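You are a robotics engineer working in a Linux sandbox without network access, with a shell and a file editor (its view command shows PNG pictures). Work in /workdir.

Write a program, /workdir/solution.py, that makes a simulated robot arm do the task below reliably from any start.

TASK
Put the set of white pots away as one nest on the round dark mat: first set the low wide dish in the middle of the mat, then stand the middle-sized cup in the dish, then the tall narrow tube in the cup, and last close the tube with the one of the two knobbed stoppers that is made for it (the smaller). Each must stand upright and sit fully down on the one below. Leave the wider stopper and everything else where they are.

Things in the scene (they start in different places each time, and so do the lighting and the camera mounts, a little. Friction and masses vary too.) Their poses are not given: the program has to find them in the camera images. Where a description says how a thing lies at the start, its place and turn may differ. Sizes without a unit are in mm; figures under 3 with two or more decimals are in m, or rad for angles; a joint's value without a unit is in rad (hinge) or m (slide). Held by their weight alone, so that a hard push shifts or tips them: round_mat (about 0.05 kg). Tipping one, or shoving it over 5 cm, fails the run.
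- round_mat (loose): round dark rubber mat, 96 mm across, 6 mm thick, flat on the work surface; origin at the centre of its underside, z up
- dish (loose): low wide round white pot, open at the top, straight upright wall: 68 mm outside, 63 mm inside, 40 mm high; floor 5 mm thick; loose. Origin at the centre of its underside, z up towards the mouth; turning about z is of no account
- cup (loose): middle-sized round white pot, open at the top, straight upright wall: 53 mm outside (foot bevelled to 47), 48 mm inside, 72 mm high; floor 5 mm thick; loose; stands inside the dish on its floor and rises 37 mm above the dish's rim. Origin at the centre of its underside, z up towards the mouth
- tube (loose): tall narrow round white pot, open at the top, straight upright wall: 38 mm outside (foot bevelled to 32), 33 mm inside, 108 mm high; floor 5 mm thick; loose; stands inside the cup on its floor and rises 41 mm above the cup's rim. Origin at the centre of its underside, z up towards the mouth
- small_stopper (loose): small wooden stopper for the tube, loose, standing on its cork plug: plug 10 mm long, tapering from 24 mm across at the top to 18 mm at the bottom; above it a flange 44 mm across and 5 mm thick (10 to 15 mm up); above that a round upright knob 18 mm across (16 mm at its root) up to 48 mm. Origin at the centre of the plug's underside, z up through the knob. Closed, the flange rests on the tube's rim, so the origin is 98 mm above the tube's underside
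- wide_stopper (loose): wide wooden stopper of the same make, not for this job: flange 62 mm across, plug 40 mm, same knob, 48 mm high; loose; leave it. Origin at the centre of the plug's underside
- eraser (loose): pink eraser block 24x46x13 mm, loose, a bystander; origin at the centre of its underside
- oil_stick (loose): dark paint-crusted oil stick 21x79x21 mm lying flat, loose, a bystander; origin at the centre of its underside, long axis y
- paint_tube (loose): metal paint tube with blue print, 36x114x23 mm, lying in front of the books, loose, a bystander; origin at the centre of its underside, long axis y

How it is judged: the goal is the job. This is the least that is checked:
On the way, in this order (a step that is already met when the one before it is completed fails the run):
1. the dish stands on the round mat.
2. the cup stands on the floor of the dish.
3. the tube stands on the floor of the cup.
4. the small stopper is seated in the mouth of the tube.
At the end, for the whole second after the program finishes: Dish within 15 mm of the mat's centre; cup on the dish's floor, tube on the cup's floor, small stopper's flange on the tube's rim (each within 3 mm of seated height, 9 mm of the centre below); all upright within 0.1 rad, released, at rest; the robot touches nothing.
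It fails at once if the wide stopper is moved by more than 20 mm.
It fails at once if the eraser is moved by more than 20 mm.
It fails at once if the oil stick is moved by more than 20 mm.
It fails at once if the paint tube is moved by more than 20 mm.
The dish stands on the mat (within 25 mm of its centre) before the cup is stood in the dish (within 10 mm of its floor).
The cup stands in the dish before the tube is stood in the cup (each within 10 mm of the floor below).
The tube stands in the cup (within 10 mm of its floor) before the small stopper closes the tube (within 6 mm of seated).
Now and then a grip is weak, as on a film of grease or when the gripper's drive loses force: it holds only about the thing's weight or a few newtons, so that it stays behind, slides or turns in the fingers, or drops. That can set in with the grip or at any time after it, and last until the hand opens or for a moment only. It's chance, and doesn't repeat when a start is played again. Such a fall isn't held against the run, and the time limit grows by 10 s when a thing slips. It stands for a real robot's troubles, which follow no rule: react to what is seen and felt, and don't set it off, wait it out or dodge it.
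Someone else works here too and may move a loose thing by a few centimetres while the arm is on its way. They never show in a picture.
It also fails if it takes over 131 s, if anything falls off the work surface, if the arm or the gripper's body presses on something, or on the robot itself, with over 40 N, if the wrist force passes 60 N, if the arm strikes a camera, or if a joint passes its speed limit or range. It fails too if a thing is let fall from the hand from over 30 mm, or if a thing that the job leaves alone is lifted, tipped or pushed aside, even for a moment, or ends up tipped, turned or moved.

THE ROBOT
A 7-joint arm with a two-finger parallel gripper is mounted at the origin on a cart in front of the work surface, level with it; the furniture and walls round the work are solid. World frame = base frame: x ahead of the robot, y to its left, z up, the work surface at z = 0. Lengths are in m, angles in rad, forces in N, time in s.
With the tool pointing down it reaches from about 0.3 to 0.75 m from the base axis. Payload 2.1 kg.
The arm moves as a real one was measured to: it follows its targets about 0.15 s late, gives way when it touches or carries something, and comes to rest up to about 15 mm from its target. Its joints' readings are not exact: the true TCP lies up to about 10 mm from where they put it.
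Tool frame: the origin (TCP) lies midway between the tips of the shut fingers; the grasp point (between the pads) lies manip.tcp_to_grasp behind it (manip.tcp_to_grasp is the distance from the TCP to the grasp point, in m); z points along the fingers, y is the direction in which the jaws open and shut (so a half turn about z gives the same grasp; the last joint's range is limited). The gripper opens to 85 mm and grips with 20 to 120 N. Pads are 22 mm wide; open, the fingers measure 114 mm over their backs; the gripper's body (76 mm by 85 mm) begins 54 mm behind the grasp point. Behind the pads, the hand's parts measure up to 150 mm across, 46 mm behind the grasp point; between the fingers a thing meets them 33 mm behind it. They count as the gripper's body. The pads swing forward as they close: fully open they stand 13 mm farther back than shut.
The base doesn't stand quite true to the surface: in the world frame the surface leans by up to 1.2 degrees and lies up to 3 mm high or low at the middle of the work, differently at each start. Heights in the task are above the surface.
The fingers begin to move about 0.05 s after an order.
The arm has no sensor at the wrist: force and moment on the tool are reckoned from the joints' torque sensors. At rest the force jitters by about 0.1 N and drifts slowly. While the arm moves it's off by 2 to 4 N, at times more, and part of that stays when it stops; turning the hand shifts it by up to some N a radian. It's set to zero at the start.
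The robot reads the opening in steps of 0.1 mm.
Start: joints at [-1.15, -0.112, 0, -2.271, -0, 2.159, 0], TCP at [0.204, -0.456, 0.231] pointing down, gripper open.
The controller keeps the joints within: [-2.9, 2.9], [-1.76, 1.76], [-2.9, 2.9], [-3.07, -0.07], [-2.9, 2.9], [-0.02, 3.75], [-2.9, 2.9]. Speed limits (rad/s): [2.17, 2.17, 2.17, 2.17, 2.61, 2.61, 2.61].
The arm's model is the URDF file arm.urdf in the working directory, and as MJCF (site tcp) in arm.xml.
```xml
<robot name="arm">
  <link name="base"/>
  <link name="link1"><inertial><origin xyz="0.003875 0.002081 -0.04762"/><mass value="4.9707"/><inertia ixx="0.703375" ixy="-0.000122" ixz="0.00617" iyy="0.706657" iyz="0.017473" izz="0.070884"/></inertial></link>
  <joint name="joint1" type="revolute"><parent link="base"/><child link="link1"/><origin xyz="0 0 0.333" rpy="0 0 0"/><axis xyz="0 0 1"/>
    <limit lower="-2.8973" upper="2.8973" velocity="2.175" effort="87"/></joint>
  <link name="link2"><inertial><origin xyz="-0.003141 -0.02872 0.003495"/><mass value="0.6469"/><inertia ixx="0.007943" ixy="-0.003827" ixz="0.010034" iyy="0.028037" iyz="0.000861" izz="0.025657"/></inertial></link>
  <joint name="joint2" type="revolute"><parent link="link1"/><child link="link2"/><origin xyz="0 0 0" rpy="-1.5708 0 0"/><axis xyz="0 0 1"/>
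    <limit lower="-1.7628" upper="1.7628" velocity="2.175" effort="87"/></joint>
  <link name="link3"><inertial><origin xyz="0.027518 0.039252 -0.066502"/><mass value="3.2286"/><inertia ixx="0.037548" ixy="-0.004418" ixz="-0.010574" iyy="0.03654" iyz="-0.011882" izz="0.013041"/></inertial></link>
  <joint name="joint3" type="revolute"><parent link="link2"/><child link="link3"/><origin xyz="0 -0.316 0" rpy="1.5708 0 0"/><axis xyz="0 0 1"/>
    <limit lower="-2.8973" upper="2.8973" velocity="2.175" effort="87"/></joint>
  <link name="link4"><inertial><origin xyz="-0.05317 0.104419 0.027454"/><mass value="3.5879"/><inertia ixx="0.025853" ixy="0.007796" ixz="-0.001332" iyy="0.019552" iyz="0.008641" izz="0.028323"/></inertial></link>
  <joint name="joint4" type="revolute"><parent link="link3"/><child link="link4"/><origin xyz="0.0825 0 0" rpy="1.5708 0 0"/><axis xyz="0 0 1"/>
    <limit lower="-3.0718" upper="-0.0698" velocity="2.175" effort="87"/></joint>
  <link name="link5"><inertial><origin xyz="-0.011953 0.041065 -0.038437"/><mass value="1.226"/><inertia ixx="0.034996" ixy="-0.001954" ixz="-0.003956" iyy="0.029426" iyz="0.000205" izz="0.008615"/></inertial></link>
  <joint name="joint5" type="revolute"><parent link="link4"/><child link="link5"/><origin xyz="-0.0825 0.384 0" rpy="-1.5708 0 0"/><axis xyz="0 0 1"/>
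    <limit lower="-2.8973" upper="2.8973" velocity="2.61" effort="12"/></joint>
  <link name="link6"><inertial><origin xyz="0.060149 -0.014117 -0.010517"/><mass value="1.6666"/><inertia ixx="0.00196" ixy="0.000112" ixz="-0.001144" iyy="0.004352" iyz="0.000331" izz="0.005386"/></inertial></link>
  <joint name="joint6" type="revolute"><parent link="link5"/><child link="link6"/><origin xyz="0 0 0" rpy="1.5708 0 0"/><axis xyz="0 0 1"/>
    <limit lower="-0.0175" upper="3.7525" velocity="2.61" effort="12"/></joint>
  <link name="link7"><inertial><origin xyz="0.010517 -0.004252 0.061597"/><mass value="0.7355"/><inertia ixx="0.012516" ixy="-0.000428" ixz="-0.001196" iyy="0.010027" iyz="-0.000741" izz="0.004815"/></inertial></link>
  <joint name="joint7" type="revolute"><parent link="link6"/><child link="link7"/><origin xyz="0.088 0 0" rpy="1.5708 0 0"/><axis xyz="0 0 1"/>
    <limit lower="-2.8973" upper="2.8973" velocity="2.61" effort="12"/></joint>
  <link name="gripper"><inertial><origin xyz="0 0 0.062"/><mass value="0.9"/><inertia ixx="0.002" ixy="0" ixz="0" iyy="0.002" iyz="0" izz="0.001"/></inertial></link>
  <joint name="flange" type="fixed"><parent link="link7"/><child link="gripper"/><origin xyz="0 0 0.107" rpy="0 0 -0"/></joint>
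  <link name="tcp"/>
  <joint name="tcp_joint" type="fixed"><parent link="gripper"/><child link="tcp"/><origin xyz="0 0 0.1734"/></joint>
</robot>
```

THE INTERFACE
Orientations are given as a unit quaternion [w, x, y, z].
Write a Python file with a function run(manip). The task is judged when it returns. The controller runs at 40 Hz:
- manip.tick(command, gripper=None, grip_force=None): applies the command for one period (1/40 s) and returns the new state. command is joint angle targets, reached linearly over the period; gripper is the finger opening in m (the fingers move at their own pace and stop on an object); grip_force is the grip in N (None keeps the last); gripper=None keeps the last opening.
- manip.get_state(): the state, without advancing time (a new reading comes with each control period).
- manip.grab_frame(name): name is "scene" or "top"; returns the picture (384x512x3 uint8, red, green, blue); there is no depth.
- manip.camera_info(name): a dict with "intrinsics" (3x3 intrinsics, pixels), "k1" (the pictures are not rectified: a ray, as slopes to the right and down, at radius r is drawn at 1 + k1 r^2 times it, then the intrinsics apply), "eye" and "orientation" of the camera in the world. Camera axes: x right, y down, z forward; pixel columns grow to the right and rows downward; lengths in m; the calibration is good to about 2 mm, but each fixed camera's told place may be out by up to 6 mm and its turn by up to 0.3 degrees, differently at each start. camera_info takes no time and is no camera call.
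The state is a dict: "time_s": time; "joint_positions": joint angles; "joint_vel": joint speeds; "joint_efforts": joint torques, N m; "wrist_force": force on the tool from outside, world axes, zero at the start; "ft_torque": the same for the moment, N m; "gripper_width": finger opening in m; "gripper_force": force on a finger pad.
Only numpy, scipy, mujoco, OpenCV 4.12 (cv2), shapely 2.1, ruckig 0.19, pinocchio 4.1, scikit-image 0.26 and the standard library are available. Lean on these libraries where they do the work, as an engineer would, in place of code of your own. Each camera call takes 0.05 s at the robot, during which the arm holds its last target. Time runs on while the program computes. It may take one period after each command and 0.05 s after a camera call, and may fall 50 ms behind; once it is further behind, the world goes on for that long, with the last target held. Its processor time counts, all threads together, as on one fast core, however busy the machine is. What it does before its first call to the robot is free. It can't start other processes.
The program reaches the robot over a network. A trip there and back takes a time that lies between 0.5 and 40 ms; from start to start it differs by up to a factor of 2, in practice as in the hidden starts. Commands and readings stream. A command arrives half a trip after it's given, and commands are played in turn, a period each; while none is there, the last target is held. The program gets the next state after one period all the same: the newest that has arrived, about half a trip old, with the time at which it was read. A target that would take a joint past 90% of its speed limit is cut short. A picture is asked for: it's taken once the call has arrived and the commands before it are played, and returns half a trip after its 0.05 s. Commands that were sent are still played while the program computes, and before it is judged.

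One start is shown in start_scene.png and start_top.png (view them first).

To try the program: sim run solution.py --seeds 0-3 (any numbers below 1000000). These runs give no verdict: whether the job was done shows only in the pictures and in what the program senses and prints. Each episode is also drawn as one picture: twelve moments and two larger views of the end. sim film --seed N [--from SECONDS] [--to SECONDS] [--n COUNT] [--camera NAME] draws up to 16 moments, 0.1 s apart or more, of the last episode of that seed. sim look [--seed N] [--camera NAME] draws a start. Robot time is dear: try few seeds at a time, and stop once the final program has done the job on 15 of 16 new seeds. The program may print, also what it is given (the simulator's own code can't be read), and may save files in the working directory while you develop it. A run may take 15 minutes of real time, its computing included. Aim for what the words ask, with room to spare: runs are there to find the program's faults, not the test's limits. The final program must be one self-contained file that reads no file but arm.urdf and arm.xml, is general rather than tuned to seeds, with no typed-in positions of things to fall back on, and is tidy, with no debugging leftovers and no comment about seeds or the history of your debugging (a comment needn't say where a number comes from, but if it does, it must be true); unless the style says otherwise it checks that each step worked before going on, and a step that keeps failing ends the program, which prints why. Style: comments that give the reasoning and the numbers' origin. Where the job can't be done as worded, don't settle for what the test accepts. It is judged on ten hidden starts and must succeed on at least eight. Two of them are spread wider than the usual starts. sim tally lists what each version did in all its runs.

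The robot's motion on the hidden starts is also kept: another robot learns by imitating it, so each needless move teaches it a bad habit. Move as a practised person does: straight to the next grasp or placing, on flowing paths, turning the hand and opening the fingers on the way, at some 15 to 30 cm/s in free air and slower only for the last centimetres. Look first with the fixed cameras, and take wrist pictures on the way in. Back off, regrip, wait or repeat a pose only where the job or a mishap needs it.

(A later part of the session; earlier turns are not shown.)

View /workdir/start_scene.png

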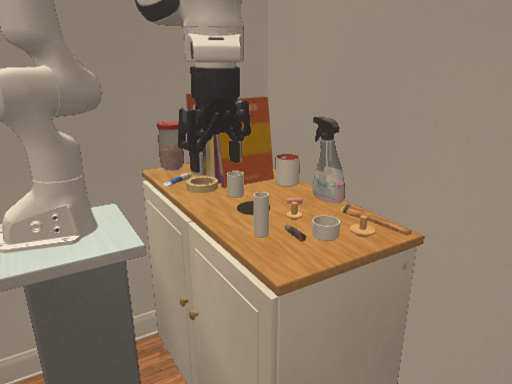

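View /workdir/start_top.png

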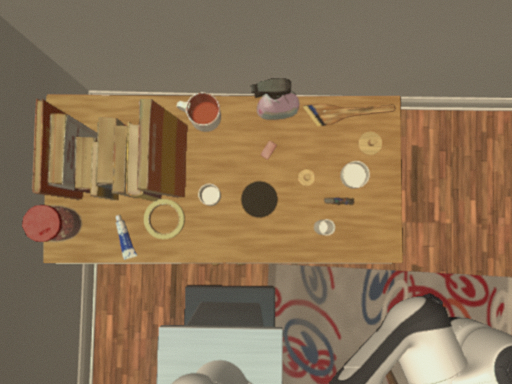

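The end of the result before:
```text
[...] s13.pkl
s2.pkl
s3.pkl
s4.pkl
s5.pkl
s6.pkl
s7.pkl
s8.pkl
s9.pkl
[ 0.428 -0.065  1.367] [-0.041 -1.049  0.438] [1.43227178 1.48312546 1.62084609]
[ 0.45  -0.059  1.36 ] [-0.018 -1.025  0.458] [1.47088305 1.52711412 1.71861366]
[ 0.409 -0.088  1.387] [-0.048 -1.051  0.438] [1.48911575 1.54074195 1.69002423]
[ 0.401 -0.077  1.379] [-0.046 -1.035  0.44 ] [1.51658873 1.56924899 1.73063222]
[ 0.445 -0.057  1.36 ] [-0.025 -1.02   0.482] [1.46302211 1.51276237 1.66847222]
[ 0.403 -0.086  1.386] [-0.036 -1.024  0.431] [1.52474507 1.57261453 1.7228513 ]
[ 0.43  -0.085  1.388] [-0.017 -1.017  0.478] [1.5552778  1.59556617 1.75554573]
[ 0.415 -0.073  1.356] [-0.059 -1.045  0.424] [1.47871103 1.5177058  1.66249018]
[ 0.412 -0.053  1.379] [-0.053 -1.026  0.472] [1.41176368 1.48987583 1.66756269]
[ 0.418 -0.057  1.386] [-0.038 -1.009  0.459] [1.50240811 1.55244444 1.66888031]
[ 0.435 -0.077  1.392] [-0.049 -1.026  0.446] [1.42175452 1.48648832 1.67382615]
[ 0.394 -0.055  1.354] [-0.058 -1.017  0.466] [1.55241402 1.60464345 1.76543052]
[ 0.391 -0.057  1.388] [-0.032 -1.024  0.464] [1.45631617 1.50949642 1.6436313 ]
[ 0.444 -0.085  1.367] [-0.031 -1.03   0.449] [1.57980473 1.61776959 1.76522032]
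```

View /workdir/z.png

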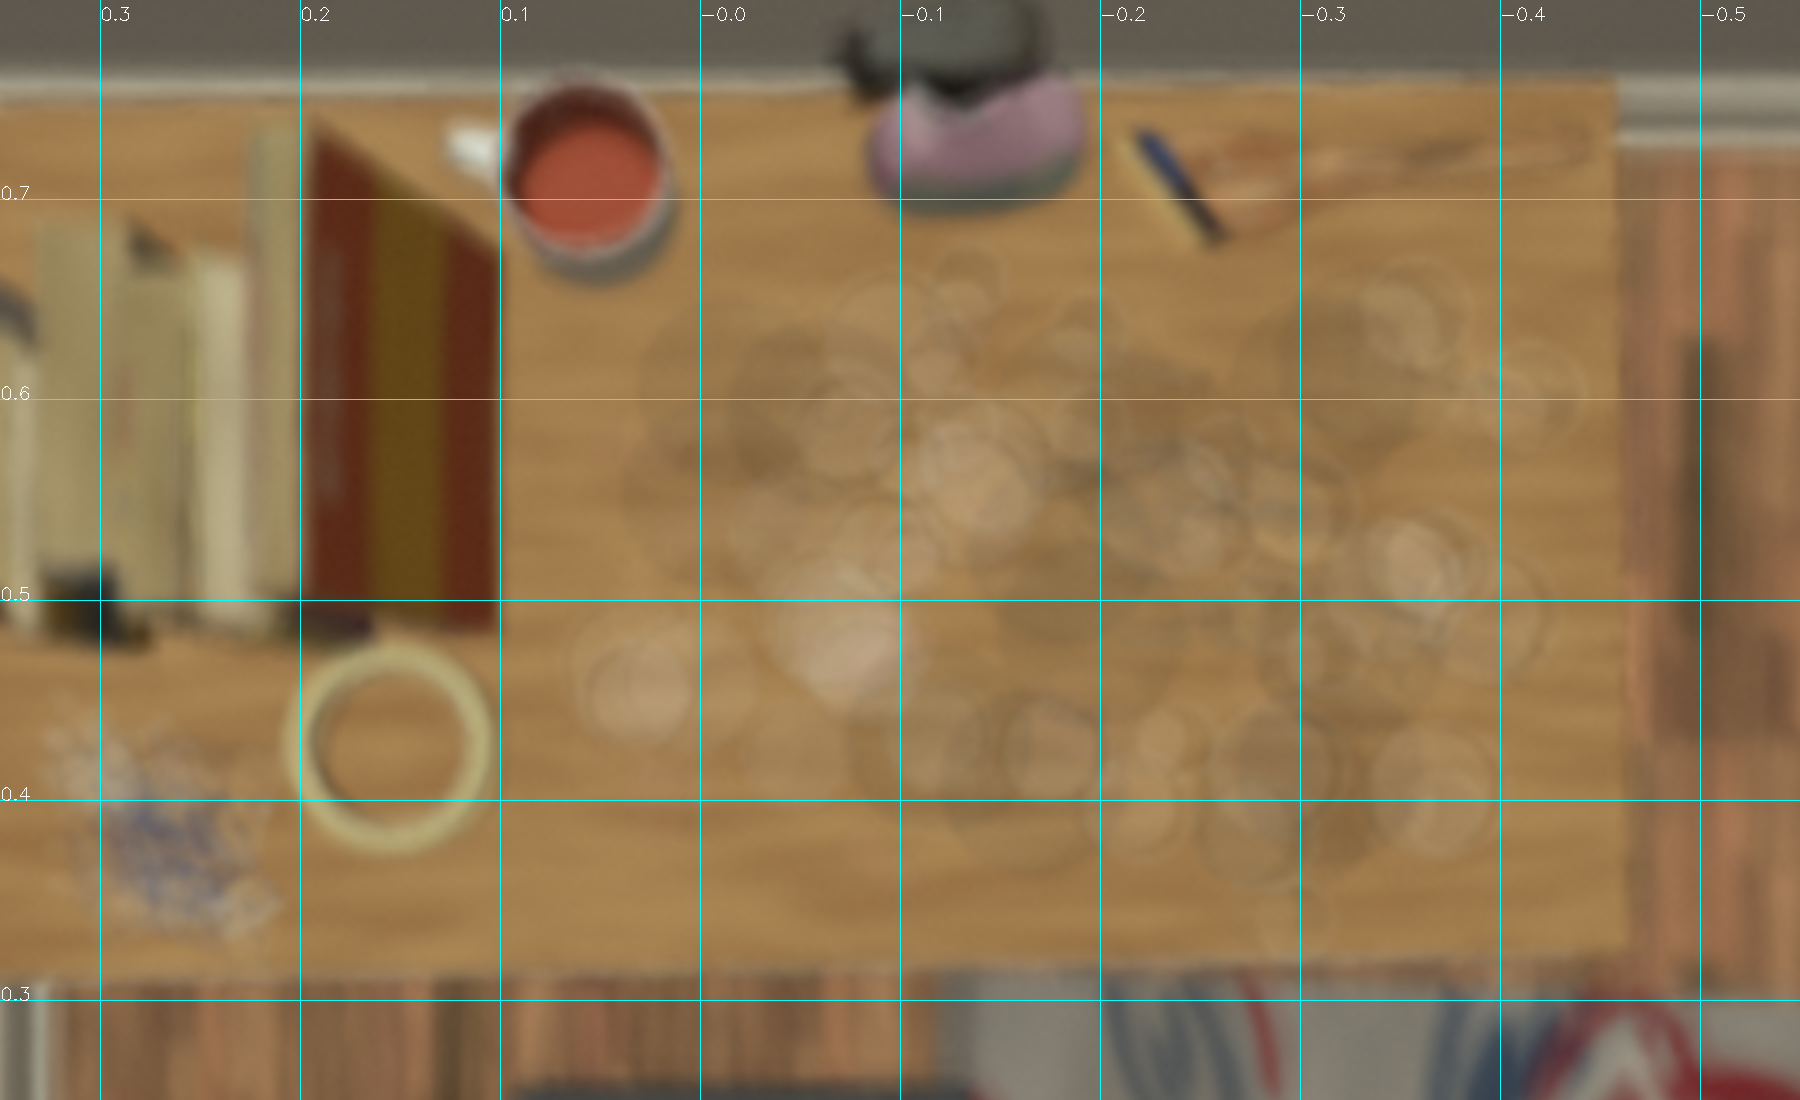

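```bash
cd /workdir; cat > probe1.py <<'E'
import pickle, time, numpy as np, pinocchio as pin
M=pin.buildModelFromUrdf('arm.urdf');D=M.createData();F=M.getFrameId('tcp')
def fk(q):
    pin.framesForwardKinematics(M,D,q);return D.oMf[F].translation.copy(),D.oMf[F].rotation.copy()
def down(a): return np.array([[np.cos(a),np.sin(a),0],[np.sin(a),-np.cos(a),0],[0,0,-1]])
def ik(p,R,q):
    q=q.copy()
    for _ in range(4):
        p0,R0=fk(q);J=pin.computeFrameJacobian(M,D,q,F,pin.LOCAL_WORLD_ALIGNED)
        e=np.r_[p-p0,pin.log3(R@R0.T),-q[2]];q+=np.linalg.solve(np.vstack([J,np.eye(7)[2]]),e)
    return q
def run(manip):
    d={'info':{c:manip.camera_info(c) for c in('top','scene')},'log':[],'pics':[]}
    q=manip.get_state()['joint_positions'].copy();cur=np.r_[fk(q)[0],-1.15]
    def go(t,T,g,hold):
        nonlocal q,cur
        t=np.array(t);n=int(T*40)
        for i in range(1,n+1+int(hold*40)):
            s=min(1,i/n);s=s**3*(10-15*s+6*s*s);x=cur+(t-cur)*s
            q=ik(x[:3],down(x[3]),q);d['log'].append((q.copy(),g,manip.tick(q,g,40)))
        cur=t
        d['pics'].append((manip.grab_frame('scene'),manip.grab_frame('top'),manip.get_state()))
    p=cur[:3].copy()
    go(cur,.05,.085,0)
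    go([*p,-1.97],.7,.085,.3)
    go([*p,-1.97],.05,.053,.5)
    go([*p,-1.97],.05,.018,.5)
    go([*p,-.4],1.3,.085,.3)
    go([.42,-.33,.16,-.5],1.4,.085,.8)
    go([.58,-.02,.16,-2.0],2,.085,.8)
    go([.58,-.02,.13,-2.0],.8,.04,.6)
    go([.575,-.025,.13,-2.0],.3,.04,.6)
    go([.40,-.1,.14,-1.2],1.4,.018,.8)
    pickle.dump(d,open('/workdir/data/probe1.pkl','wb'))
E
sim run probe1.py --seeds 0
python -c "
from probe1 import *
import cv2
d=pickle.load(open('data/probe1.pkl','rb'))
np.set_printoptions(precision=1,suppress=True,linewidth=200)
for q,g,s in d['log'][::6]:
    print(round(s['time_s'],3),1e3*(fk(s['joint_positions'])[0]-fk(q)[0]),1e3*(s['joint_positions']-q),s['wrist_force'],round(s['gripper_width']*1e3,1),s['gripper_force'])
a=[cv2.resize(p[0][10:210,140:290],None,fx=4,fy=4,interpolation=cv2.INTER_CUBIC) for p in d['pics'][:5]]
a.append(cv2.resize(d['pics'][6][0][10:210,220:370],None,fx=4,fy=4,interpolation=cv2.INTER_CUBIC))
cv2.imwrite('z.png',np.vstack([np.hstack(a[:3]),np.hstack(a[3:])])[...,::-1])
cv2.imwrite('z2.png',np.vstack([np.hstack([d['pics'][i][k] for i in (5,7,9)]) for k in (0,1)])[...,::-1])
for p in d['pics']: print(p[0][300:,350:].mean((0,1)),p[1][:80].mean((0,1)))
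"; python -c "import matplotlib; print(matplotlib.__version__)"
```

View /workdir/z.png

View /workdir/z2.png

```text
seed 0: ran (15.77 s)
  peaks (forces smoothed over 0.04 s; joint_speed as a share of its limit): {'wrist_N': 1.45, 'joint_speed': 0.79}
seed 0 drawn, picture: /workdir/pics/film_15_0.png
1 run
0.025 [-0. -0. -0.] [-0.   0.8  0.   1.2  0.  -1.6 -0. ] [ 0.1 -0.1 -0. ] 85.3 0.0
0.292 [-0.1  0.2 -0.3] [ -0.    0.8   0.    0.6   0.   -1.5 -35.1] [-0.3 -0.8 -0.1] 85.0 0.0
0.442 [-0.1  0.2 -0.3] [  -0.     0.8    0.     0.6    0.    -1.5 -225.4] [-0.4 -0.9 -0.5] 85.0 0.0
0.592 [-0.1  0.2 -0.3] [  -0.     0.8    0.     0.6    0.    -1.5 -381.7] [ 0.7  0.7 -2.6] 85.0 0.0
0.742 [-0.1  0.2 -0.3] [  -0.     0.8    0.     0.6    0.    -1.5 -325.2] [ 2.  -0.2 -1.4] 85.0 0.0
0.892 [-0.1  0.3 -0.4] [  -0.     0.8    0.     0.4    0.    -1.6 -135. ] [ 2.4 -1.4 -1.2] 85.0 0.0
1.042 [-0.2  0.4 -0.4] [ -0.    0.8   0.    0.3   0.   -1.6 -44.9] [ 3.4 -1.4 -0.3] 85.0 0.0
1.317 [-0.2  0.4 -0.4] [ -0.    0.8   0.    0.3   0.   -1.6 -15.7] [ 3.7 -2.1 -0.3] 85.0 0.0
1.467 [-0.2  0.4 -0.4] [ -0.    0.8   0.    0.2   0.   -1.5 -13.7] [ 3.9 -1.8 -0.1] 70.4 0.0
1.617 [-0.2  0.4 -0.5] [ -0.    0.8   0.    0.2   0.   -1.5 -13.2] [ 3.9 -2.  -0.3] 53.1 0.0
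1.767 [-0.2  0.4 -0.5] [ -0.    0.8   0.    0.2   0.   -1.6 -13.1] [ 4.1 -1.9 -0.3] 53.0 0.0
2.042 [-0.2  0.4 -0.5] [ -0.    0.8   0.    0.2   0.   -1.5 -13.1] [ 4.1 -1.9 -0.5] 51.6 0.0
2.192 [-0.2  0.4 -0.5] [ -0.    0.8   0.    0.2   0.   -1.5 -13.1] [ 4.  -1.8 -0.7] 29.8 0.0
2.342 [-0.2  0.4 -0.5] [ -0.    0.8   0.    0.2   0.   -1.5 -13.1] [ 4.1 -1.7 -0.6] 18.0 0.0
2.492 [-0.2  0.4 -0.5] [ -0.    0.8   0.    0.2   0.   -1.5 -13.1] [ 4.  -1.8 -0.7] 18.0 0.0
2.767 [-0.2  0.4 -0.5] [-0.   0.8  0.   0.2  0.  -1.5 -1. ] [ 4.2 -1.6 -0.6] 26.3 0.0
2.917 [-0.2  0.4 -0.5] [-0.   0.8  0.   0.2  0.  -1.5 91.7] [ 4.2 -1.5 -0.6] 48.7 0.0
3.067 [-0.2  0.4 -0.5] [ -0.    0.8   0.1   0.2   0.   -1.6 240.5] [ 5.4 -1.3 -1.4] 70.4 0.0
3.217 [-0.2  0.4 -0.5] [ -0.    0.8   0.1   0.2   0.   -1.5 371.7] [ 2.1 -1.2  0.2] 85.0 0.0
3.367 [-0.2  0.4 -0.5] [ -0.    0.8   0.1   0.2   0.   -1.5 441.8] [ 0.1 -2.1 -0.8] 85.0 0.0
3.517 [-0.2  0.4 -0.5] [ -0.    0.8   0.1   0.2   0.   -1.5 436.4] [-1.1  0.9 -1. ] 85.0 0.0
3.667 [-0.2  0.4 -0.5] [ -0.    0.8   0.1   0.2   0.   -1.5 340.9] [-2.7  0.9 -0.1] 85.0 0.0
3.817 [-0.2  0.4 -0.5] [ -0.    0.8   0.1   0.2   0.   -1.6 196.8] [-2.1 -1.1 -0.2] 85.0 0.0
3.967 [-0.2  0.4 -0.5] [-0.   0.8  0.1  0.2  0.  -1.5 77.9] [-5.   0.3 -0.9] 85.0 0.0
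4.117 [-0.2  0.4 -0.5] [-0.   0.8  0.1  0.2  0.  -1.6 32.5] [-4.2  0.6 -0.5] 85.0 0.0
4.383 [-0.2  0.4 -0.5] [-0.1  0.8  0.1  0.2  0.  -1.6 18. ] [-4.1  0.4 -1.3] 85.0 0.0
4.533 [-3.6 -1.6  0.7] [-8.   0.7  0.1  3.2  0.  -4.7  7.5] [-4.1  0.5 -1.3] 85.0 0.0
4.683 [-16.5  -8.7   5. ] [-39.6  -1.1   2.3  13.4   0.  -18.  -34.2] [-6.1 -0.9 -0.6] 85.0 0.0
4.833 [-32.5 -15.5  10.5] [-79.6  -9.8   7.2  21.    0.  -43.  -95.5] [-6.  -1.6 -0.4] 85.0 0.0
4.983 [-42.8 -18.7  15.2] [-108.3  -27.6   15.7   15.7    0.   -63.9 -132.6] [-5.7 -2.7  0.4] 85.0 0.0
5.133 [-45.4 -19.   16.5] [-117.2  -47.6   22.8   -4.1    0.   -64.4 -144. ] [-5.4 -1.2 -0.5] 85.0 0.0
5.283 [-41.9 -14.9  14.5] [-104.9  -61.1   25.4  -28.2    0.   -50.9 -130.9] [-4.3 -0.8 -1.1] 85.0 0.0
5.433 [-33.1  -6.7   9.9] [-77.8 -61.6  25.5 -45.2   0.  -30.8 -98.6] [-3.9 -2.1 -1.1] 85.0 0.0
5.583 [-19.4   1.2   5.4] [-47.3 -43.6  25.5 -37.3   0.  -18.8 -58.1] [-4.7 -0.1 -1. ] 85.0 0.0
5.733 [-7.5  6.4  0.9] [-25.  -19.3  25.3 -19.    0.  -14.4 -24.7] [-2.8 -0.7  0.6] 85.0 0.0
5.883 [-4.2  5.8 -0.6] [-18.9  -8.2  22.1  -8.9   0.  -14.3 -13.8] [-3.6  0.7 -0.7] 85.0 0.0
6.033 [-5.   3.7 -0.1] [-18.9  -7.9  18.2  -7.4   0.  -14.3 -13.7] [-3.8  0.9 -1. ] 85.0 0.0
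6.183 [-4.9  3.7 -0.1] [-18.7  -7.9  18.   -7.3   0.  -14.2 -13.6] [-3.7  1.2 -1.2] 85.0 0.0
6.333 [-4.9  3.7 -0.1] [-18.6  -7.9  18.   -7.3   0.  -14.2 -13.5] [-3.5  1.  -1.4] 85.0 0.0
6.483 [-4.9  3.7 -0.1] [-18.6  -7.9  18.   -7.3   0.  -14.3 -13.5] [-3.6  1.1 -1.2] 85.0 0.0
6.758 [-5.   3.5 -0.1] [-18.9  -7.8  18.   -7.2   0.  -14.3 -14.5] [-3.6  1.1 -1.2] 85.0 0.0
6.908 [-6.7  0.1 -0.1] [-26.   -5.8  18.   -4.6   0.  -14.9 -37.6] [-4.   1.2 -0.8] 85.0 0.0
7.058 [-10.6  -8.7  -0.1] [-43.7  -0.   18.    3.1   0.  -16.8 -96.8] [-5.5 -0.6 -0.9] 85.0 0.0
7.208 [-14.1 -20.2  -0.1] [ -65.     8.7   18.    14.5    0.   -19.5 -177.1] [-4.4 -0.5 -1.7] 85.0 0.0
7.358 [-16.7 -30.4  -0.9] [ -84.3   16.2   18.    22.4    0.   -21.7 -259.7] [-4.5 -0.9 -0.4] 85.0 0.0
7.508 [-19.2 -37.4  -2.5] [ -99.1   17.    18.6   19.6    0.   -22.  -329.1] [-2.9  0.6 -0.7] 85.0 0.0
7.658 [-21.1 -40.4  -2.9] [-107.8    6.8   21.2    5.4    0.   -18.9 -373.2] [-1.4 -0.7 -0.6] 85.0 0.0
7.808 [-24.4 -38.5  -2.7] [-107.   -15.3   23.5  -23.1    0.   -11.9 -384.9] [-0.3 -1.2 -1.1] 85.0 0.0
7.958 [-26.4 -34.    0.7] [ -96.6  -43.7   24.   -53.4    0.    -1.5 -363. ] [-1.7 -1.2 -0.2] 85.0 0.0
8.108 [-24.5 -27.4   2.9] [ -80.4  -58.1   24.   -69.8    0.    10.4 -311.9] [ 1.1 -0.5 -0.3] 85.0 0.0
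8.258 [-19.3 -19.1   1.8] [ -61.8  -52.8   24.   -69.1    0.    21.1 -239.9] [ 2.  -0.6 -0.9] 85.0 0.0
8.408 [-12.3 -10.1   0. ] [ -43.7  -38.    24.   -56.     0.    28.5 -158.7] [ 1.5 -0.8 -0.8] 85.0 0.0
8.558 [-5.6 -2.2 -1. ] [-29.2 -22.8  24.  -39.    0.   31.2 -83.5] [ 1.7 -0.5 -0.1] 85.0 0.0
8.708 [-2.1  1.4 -1.3] [-20.9 -13.   22.4 -26.1   0.   27.6 -34. ] [ 1.9 -2.2 -0.5] 85.0 0.0
8.858 [-1.6  0.5 -1.1] [-19.9 -11.   19.9 -22.3   0.   24.6 -18.8] [ 2.3 -1.8 -0.4] 85.0 0.0
9.008 [-1.7 -0.1 -1. ] [-19.9 -11.   18.9 -21.9   0.   23.7 -15.5] [ 1.8 -2.2 -0.5] 85.0 0.0
9.158 [-1.7 -0.  -1. ] [-19.8 -11.   18.9 -21.9   0.   23.6 -14.3] [ 1.7 -2.2 -0.6] 85.0 0.0
9.308 [-1.7 -0.  -1. ] [-19.8 -11.   18.9 -21.9   0.   23.5 -13.9] [ 1.7 -2.5 -0.4] 85.0 0.0
9.458 [-1.7 -0.  -1. ] [-19.8 -11.   18.9 -21.9   0.   23.6 -13.9] [ 1.7 -2.3 -0.5] 85.0 0.0
9.733 [-1.7 -0.  -0.1] [-19.8 -12.3  18.9 -21.2   0.   21.5 -13.9] [ 1.7 -2.4 -0.6] 77.3 0.0
9.883 [-1.8 -0.   5.3] [-19.8 -20.2  18.9 -16.4   0.    8.1 -13.8] [ 1.7 -2.9  0.1] 56.1 0.0
10.033 [-3.2  0.1 11. ] [-19.8 -27.8  18.9  -9.    0.  -14.4 -13.8] [ 1.2 -1.8 -0.2] 40.0 0.0
10.183 [-6.3  0.2 10.2] [-19.8 -25.   18.9  -2.9   0.  -34.8 -13.8] [ 3.6 -2.2  0. ] 40.0 0.0
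10.333 [-7.9  0.3  4.1] [-19.8 -12.8  18.9  -0.4   0.  -36.6 -13.7] [ 3.2 -2.1  0.2] 40.0 0.0
10.483 [-7.4  0.4 -0.6] [-19.8  -3.2  18.9  -0.3   0.  -28.3 -13.7] [ 2.9 -0.6 -0.6] 40.0 0.0
10.633 [-7.1  0.4 -0.8] [-19.8  -2.7  18.9  -0.3   0.  -26.7 -13.7] [ 2.7 -1.1  0.2] 40.0 0.0
10.783 [-7.   0.3 -0.7] [-19.8  -2.7  18.9  -0.3   0.  -26.3 -13.7] [ 2.7 -1.2  0.3] 40.0 0.0
10.933 [-7.   0.3 -0.7] [-19.8  -2.7  18.9  -0.3   0.  -26.3 -13.7] [ 2.7 -1.1  0.2] 40.0 0.0
11.208 [-6.4  0.9 -0.7] [-18.9  -1.4  18.9   1.6   0.  -26.9 -12.8] [ 2.6 -1.   0.1] 40.0 0.0
11.358 [-2.5  4.4 -0.7] [-11.7   8.5  18.2  16.2   0.  -31.6  -5.7] [ 2.1 -0.5 -0.4] 40.0 0.0
11.508 [-2.5  1.8 -1.1] [-10.8   9.7  13.   17.3   0.  -32.2  -4.7] [ 2.7 -0.8 -1.3] 40.0 0.0
11.658 [-3.2  0.4 -1.6] [-10.8   9.7  10.7  16.    0.  -32.2  -4.7] [ 2.9 -0.3 -0.4] 40.0 0.0
11.808 [-3.2  0.4 -1.6] [-10.8   9.7  10.7  16.    0.  -32.2  -4.7] [ 3.3 -0.6 -0.7] 40.0 0.0
11.958 [-3.2  0.4 -1.6] [-10.8   9.7  10.7  16.    0.  -32.2  -4.7] [ 3.7 -0.5 -0.7] 40.0 0.0
12.225 [-2.9  0.5 -1.7] [-10.6  10.4  10.7  16.9   0.  -32.4  -3.4] [ 3.4 -0.4 -1. ] 38.6 0.0
12.375 [ 2.3  2.9 -2.1] [ -6.1  24.6  10.7  36.4   0.  -38.1  25.6] [ 3.3 -0.4 -0.3] 18.5 0.0
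12.525 [15.3  8.9 -5.1] [  7.5  65.    9.2  86.8   0.  -53.  103. ] [ 4.7 -0.7 -0.7] 18.0 0.0
12.675 [29.9 14.  -9.2] [ 28.6 113.2   1.  142.1   0.  -68.3 183.3] [ 3.8 -0.7 -1.4] 18.0 0.0
12.825 [ 39.5  15.3 -10.3] [ 42.4 143.9  -4.8 174.8   0.  -78.  242.5] [ 4.7 -1.6 -0.8] 18.0 0.0
12.975 [40.7 14.1 -9.5] [ 48.9 150.7  -7.9 175.7   0.  -77.6 266.3] [ 4.4 -1.2 -1. ] 18.0 0.0
13.125 [34.  11.7 -8.2] [ 48.  135.5  -9.1 149.2   0.  -68.1 247.8] [ 1.1 -0.9 -0.3] 18.0 0.0
13.275 [21.9  8.2 -6.8] [ 38.1 102.6  -9.2 106.7   0.  -55.9 189.8] [ 0.7 -1.8 -1.3] 18.0 0.0
13.425 [ 8.5  4.3 -4.9] [ 23.2  61.1  -9.2  61.7   0.  -45.9 110.9] [-1.   1.6 -1.2] 18.0 0.0
13.575 [-0.6  2.  -3.3] [ 12.6  28.4  -9.2  29.3   0.  -38.5  47.5] [ 0.3 -0.5 -0.9] 18.0 0.0
13.725 [-2.2  2.1 -2.8] [ 11.8  19.4  -9.2  20.2   0.  -33.4  25.9] [ 1.1 -0.5 -1.6] 18.0 0.0
13.875 [-2.   2.  -2.8] [ 11.8  19.4  -9.2  19.8   0.  -31.7  20.5] [ 1.   0.1 -0.9] 18.0 0.0
14.025 [-1.9  2.  -2.8] [ 11.8  19.4  -9.2  19.8   0.  -31.5  19.1] [ 0.6  0.1 -1. ] 18.0 0.0
14.175 [-1.9  2.  -2.8] [ 11.8  19.4  -9.2  19.8   0.  -31.5  18.7] [ 0.4  0.3 -0.9] 18.0 0.0
14.325 [-1.9  2.  -2.8] [ 11.8  19.4  -9.2  19.8   0.  -31.5  18.6] [ 0.5  0.2 -1. ] 18.0 0.0
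[148.  136.5 123.5] [106.6 101.4  89.3]
[147.5 136.  123.1] [106.6 101.4  89.3]
[147.4 135.9 123. ] [106.6 101.4  89.3]
[147.2 135.7 122.8] [106.6 101.4  89.3]
[144.9 133.6 120.9] [106.6 101.4  89.3]
[143.3 132.1 119.5] [105.7 100.5  88.5]
[142.7 131.6 119.1] [102.8  97.7  86. ]
[142.9 131.8 119.2] [102.7  97.7  85.9]
[143.  131.9 119.3] [102.9  97.8  86. ]
[142.8 131.7 119.1] [103.7  98.6  86.8]
Traceback (most recent call last):
  File "<string>", line 1, in <module>
    import matplotlib; print(matplotlib.__version__)
    ^^^^^^^^^^^^^^^^^
ModuleNotFoundError: No module named 'matplotlib'
```

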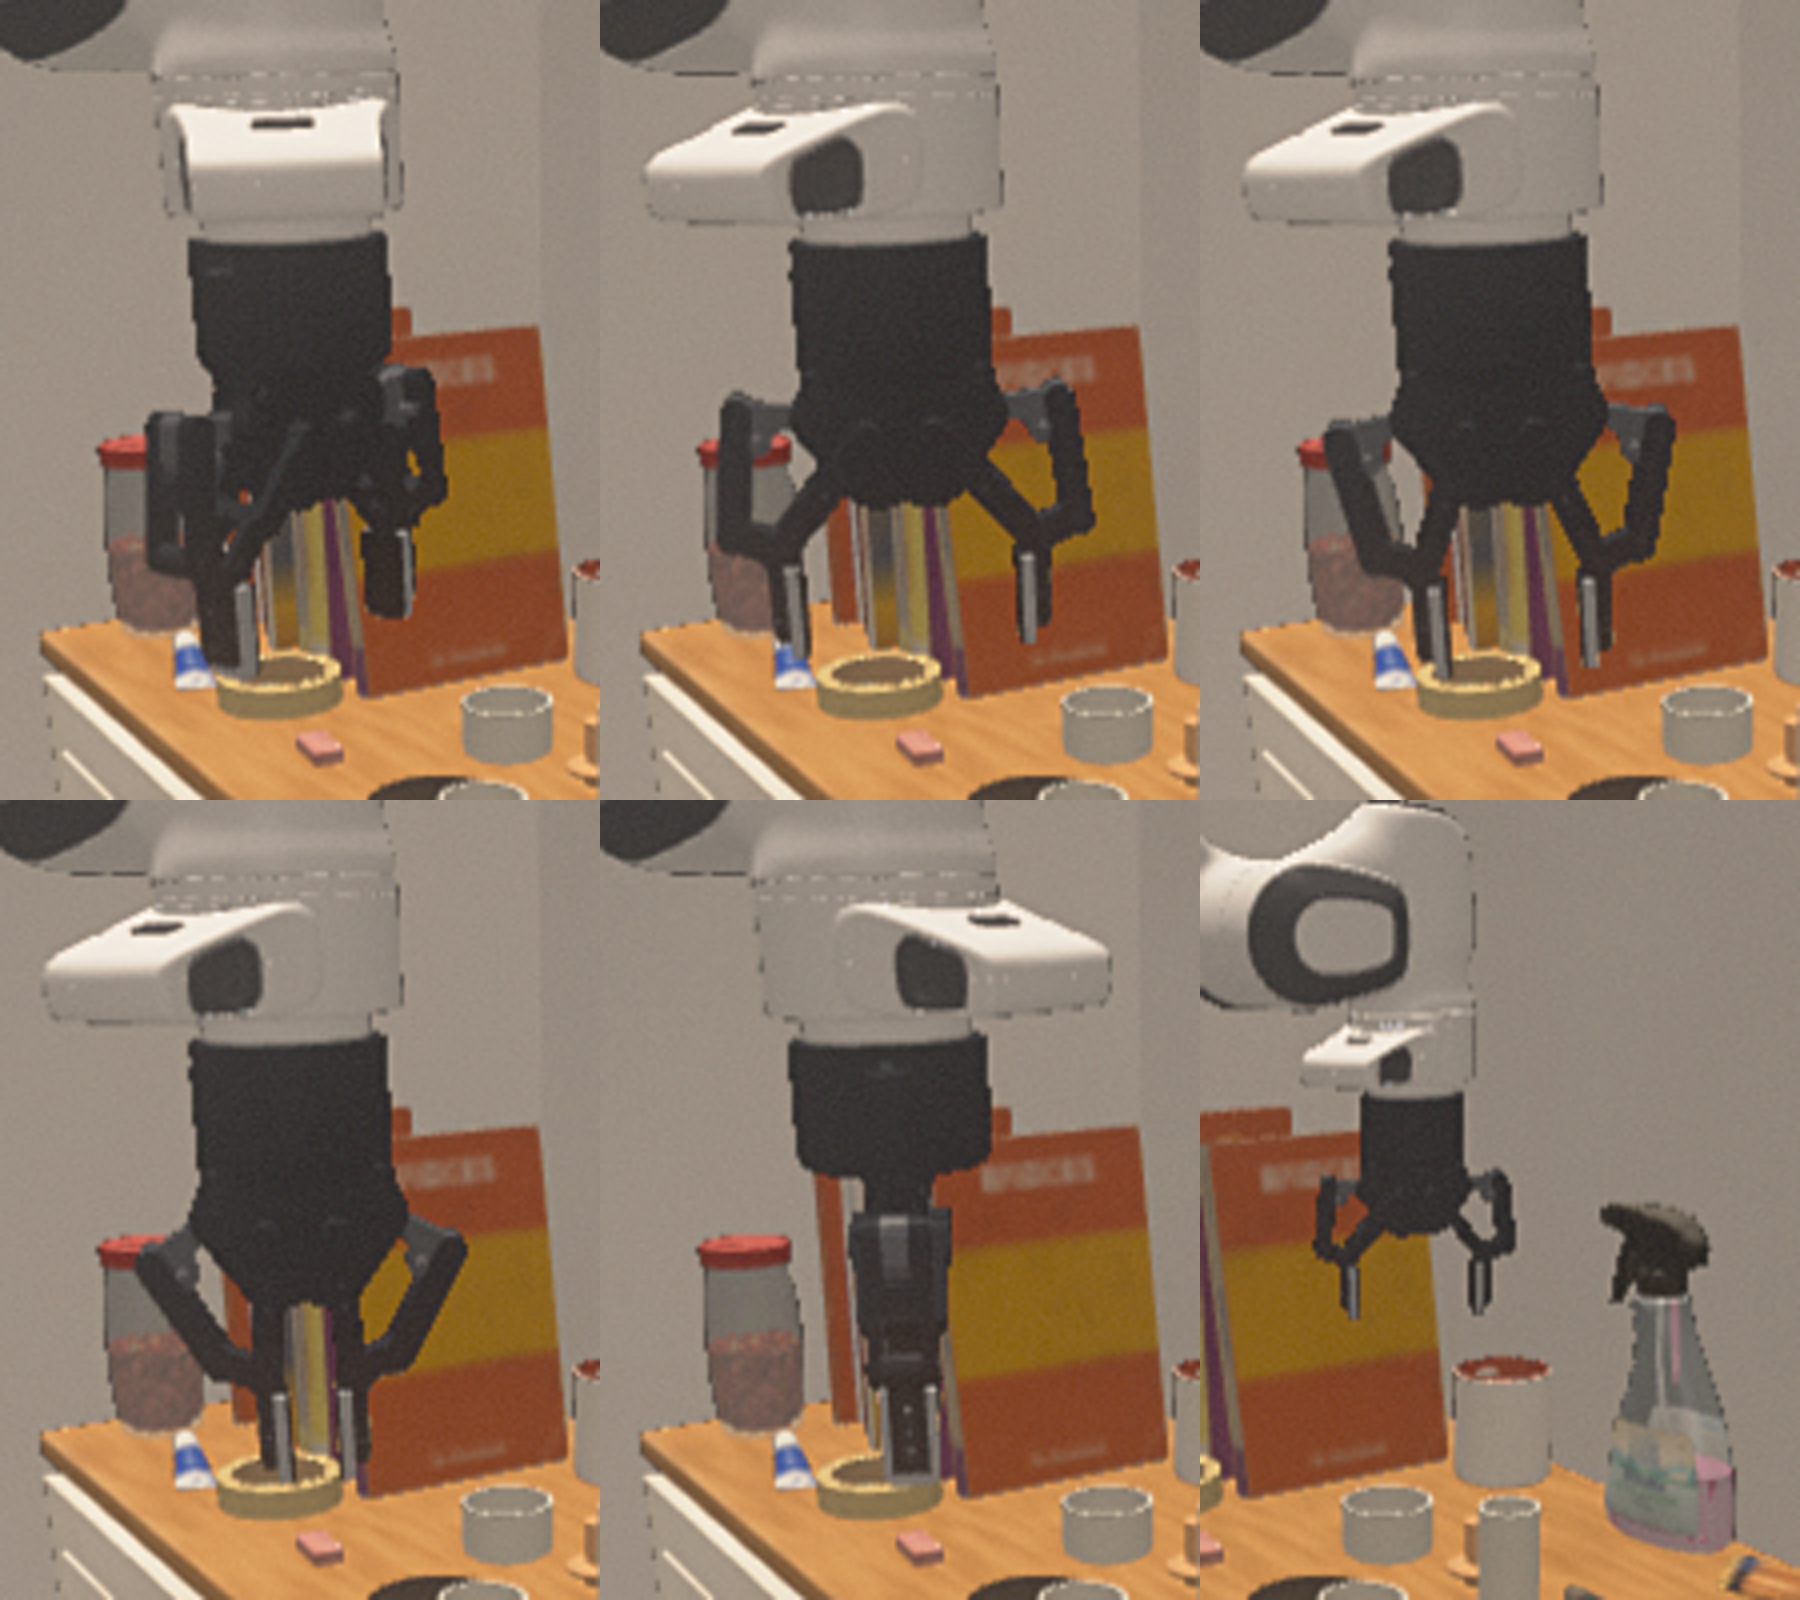

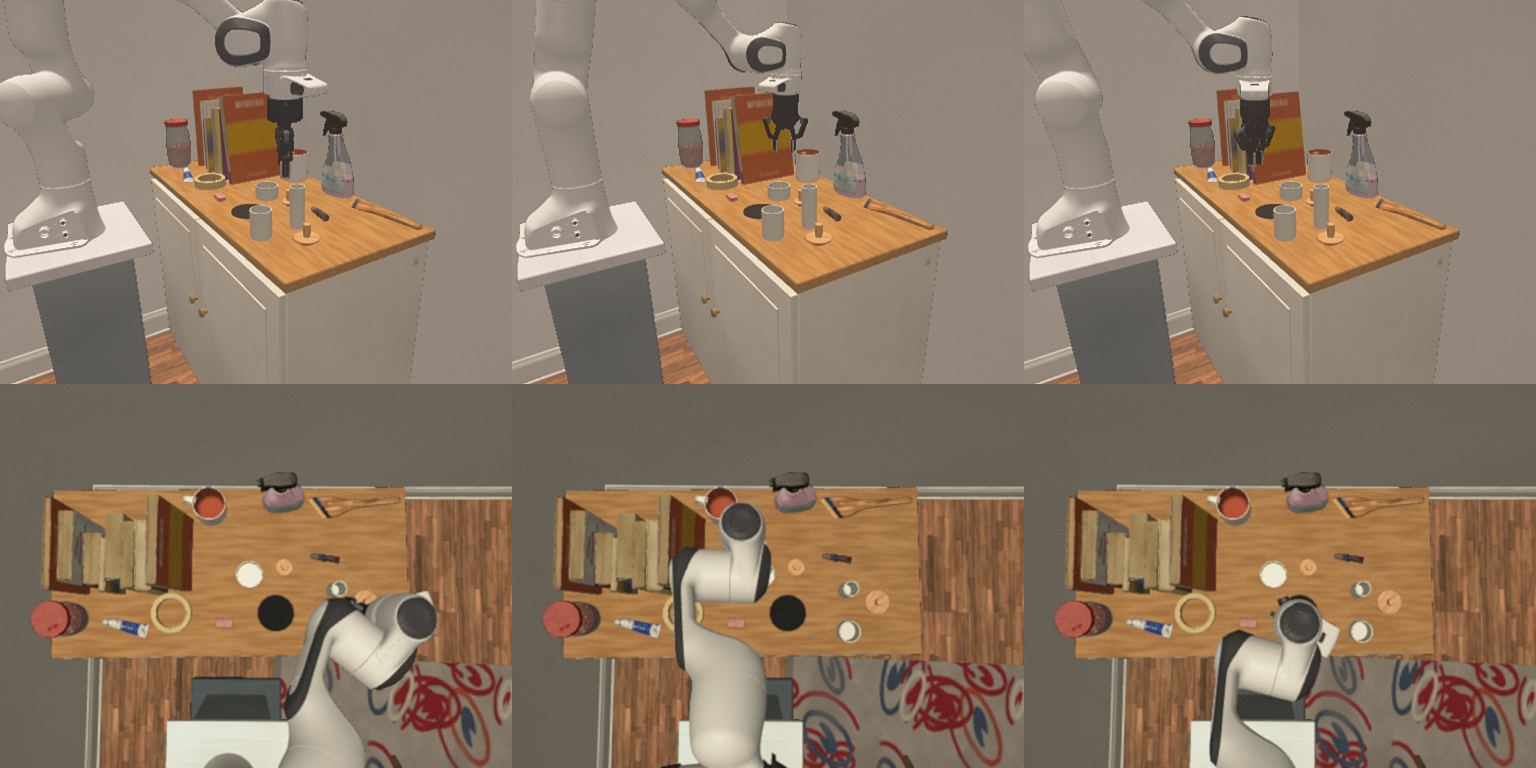

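```bash
cd /workdir; cat > ident.py <<'E'
from probe1 import *
import sys
np.set_printoptions(precision=3,suppress=True,linewidth=200)
d=pickle.load(open('data/probe1.pkl','rb'))
L=d['log'];t=np.array([s['time_s'] for _,_,s in L]);qd=np.array([q for q,_,_ in L]);q=np.array([s['joint_positions'] for *_,s in L]);v=np.array([s['joint_vel'] for *_,s in L])
M.armature[:]=[.178,.224,.163,.0147,.0793,.0414,.0268]
print(t[:8],np.diff(t)[40:50])
for lag in (0,.5,1,1.5,2,2.5):
    A=[];b=[]
    for i in range(4,len(t)-1):
        if abs(t[i+1]-t[i-3]-.1)>.002: continue
        a=(v[i+1]-v[i-1])/.05;k=int(lag);c=qd[i-k]*(1-lag+k)+qd[i-k-1]*(lag-k);e=c-q[i]
        tau=pin.rnea(M,D,q[i],v[i],a).copy()-pin.computeGeneralizedGravity(M,D,q[i])
        J=pin.computeFrameJacobian(M,D,q[i],M.getFrameId('gripper'),pin.LOCAL_WORLD_ALIGNED)
        P=J[:3].T@J[:3];O=J[3:].T@J[3:]
        row=np.c_[np.diag(e),-np.diag(v[i]),-np.diag(np.sign(v[i])),P@e,O@e,-P@v[i],-O@v[i]]
        m=abs(v[i])>.015;A+=list(row[m]);b+=list(tau[m])
    A=np.array(A);b=np.array(b)
    A=np.vstack([A,100*np.eye(25)[0]]);b=np.r_[b,4000]
    x=np.linalg.lstsq(A,b,rcond=None)[0];print(lag,(A@x-b).std(),'\n',x[:7],x[7:14],x[14:21],x[21:])
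E
python ident.py
```

```text
[0.025 0.05  0.192 0.217 0.242 0.267 0.292 0.317] [0.025 0.15  0.025 0.025 0.025 0.025 0.025 0.025 0.025 0.025]
0 0.21768494468786545 
 [40.    23.314 46.59   0.664  0.    15.059  4.6  ] [ 8.221  6.332 -2.267  1.41   0.     2.729  0.891] [ 1.074  0.422  0.764  0.282 -0.     0.27   0.016] [272.125  -2.991  25.706  -0.617]
0.5 0.22079146974934344 
 [40.    23.425 48.252  1.115  0.    17.666  5.524] [ 7.865  6.289 -0.713  1.655  0.     2.957  1.002] [ 1.077  0.433  0.775  0.331 -0.     0.32   0.011] [315.849  -3.878  27.691  -0.745]
1 0.22768428309298339 
 [40.    23.206 49.477  1.959 -0.    20.8    6.49 ] [ 7.49   6.219  1.035  2.    -0.     3.205  1.099] [ 1.08   0.443  0.773  0.391 -0.     0.381  0.003] [369.779  -4.935  29.892  -0.882]
1.5 0.23810966986650864 
 [40.    22.884 50.15   3.295  0.    23.985  7.144] [7.074 6.136 2.749 2.426 0.    3.381 1.126] [ 1.085  0.452  0.759  0.455  0.     0.445 -0.009] [425.767  -5.955  31.043  -0.992]
2 0.25469324299639623 
 [40.    22.283 50.035  5.327 -0.    27.794  7.2  ] [ 6.625  6.052  4.713  2.988 -0.     3.56   1.058] [ 1.087  0.462  0.724  0.532 -0.     0.52  -0.032] [493.234  -7.207  32.02   -1.123]
2.5 0.27355435146974727 
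 [40.    22.278 49.068  7.719  0.    31.65   5.746] [6.109 6.031 6.689 3.574 0.    3.647 0.798] [ 1.086  0.475  0.667  0.606  0.     0.592 -0.075] [557.805  -8.67   31.273  -1.268]
```

```bash
cd /workdir; cat > armsim.py <<'E'
import numpy as np, mujoco
P0=np.array([40,30,50,25,35,25,10, 4,6,5,5,3,2,1, 1.,.8,.9,.9,.5,.5,.3, 400,15,37,2, .03])
class Sim:
    def __init__(s,P,q):
        s.m=mujoco.MjModel.from_xml_path('arm.xml');s.m.opt.gravity[:]=0;s.m.opt.timestep=.0025
        s.m.dof_frictionloss[:]=P[14:21];s.m.dof_damping[:]=P[7:14];s.m.dof_solimp[:,:2]=.9999;s.m.dof_solref[:,0]=.005
        s.d=mujoco.MjData(s.m);s.d.qpos[:]=q;mujoco.mj_forward(s.m,s.d);s.P=P;s.J=np.zeros((6,7))
        s.Kx=np.repeat(P[21:23],3);s.Dx=np.repeat(P[23:25],3)
    def step(s,qd,ext=0):
        mujoco.mj_jacBody(s.m,s.d,s.J[:3],s.J[3:],8);e=qd-s.d.qpos
        s.d.qfrc_applied[:]=s.P[:7]*e+s.J.T@(s.Kx*(s.J@e)-s.Dx*(s.J@s.d.qvel))+ext
        mujoco.mj_step(s.m,s.d)
E
cat > ident2.py <<'E'
import pickle,numpy as np
from armsim import *
from scipy.optimize import least_squares
np.set_printoptions(precision=3,suppress=True,linewidth=200)
L=pickle.load(open('data/probe1.pkl','rb'))['log'];t=np.array([s['time_s'] for _,_,s in L]);qd=np.array([q for q,_,_ in L]);q=np.array([s['joint_positions'] for *_,s in L])
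T=np.arange(0,t[-1]+.01,.0025)
def res(x):
    P=P0*np.exp(x);S=Sim(P,q[0]);C=np.array([np.interp(T-P[-1],t,c) for c in qd.T]).T;o=[]
    for c in C: o.append(S.d.qpos.copy());S.step(c)
    o=np.array([np.interp(t,T,c) for c in np.array(o).T]).T
    return np.r_[(o-q).ravel()*1e3,x*5]
r=least_squares(res,np.zeros(len(P0))+1e-2,jac=lambda x:(lambda r0:np.array([(res(x+.01*e)-r0)/.01 for e in np.eye(len(x))]).T)(res(x)),max_nfev=12)
print(res(0*r.x).std(),r.fun.std(),P0*np.exp(r.x));np.save('P.npy',P0*np.exp(r.x))
E
time python ident2.py
```

```text
17.065139358866034 1.7066471689795073 [ 49.574  24.567  78.402  24.398  35.326  33.873   7.482   8.152   7.346   4.81    7.68    2.981   2.917   0.789   1.251   1.303   1.356   0.537   0.504   1.061   0.248 876.092  10.81   34.215
   1.536   0.077]

real	0m19.979s
user	0m23.325s
sys	0m0.052s
```

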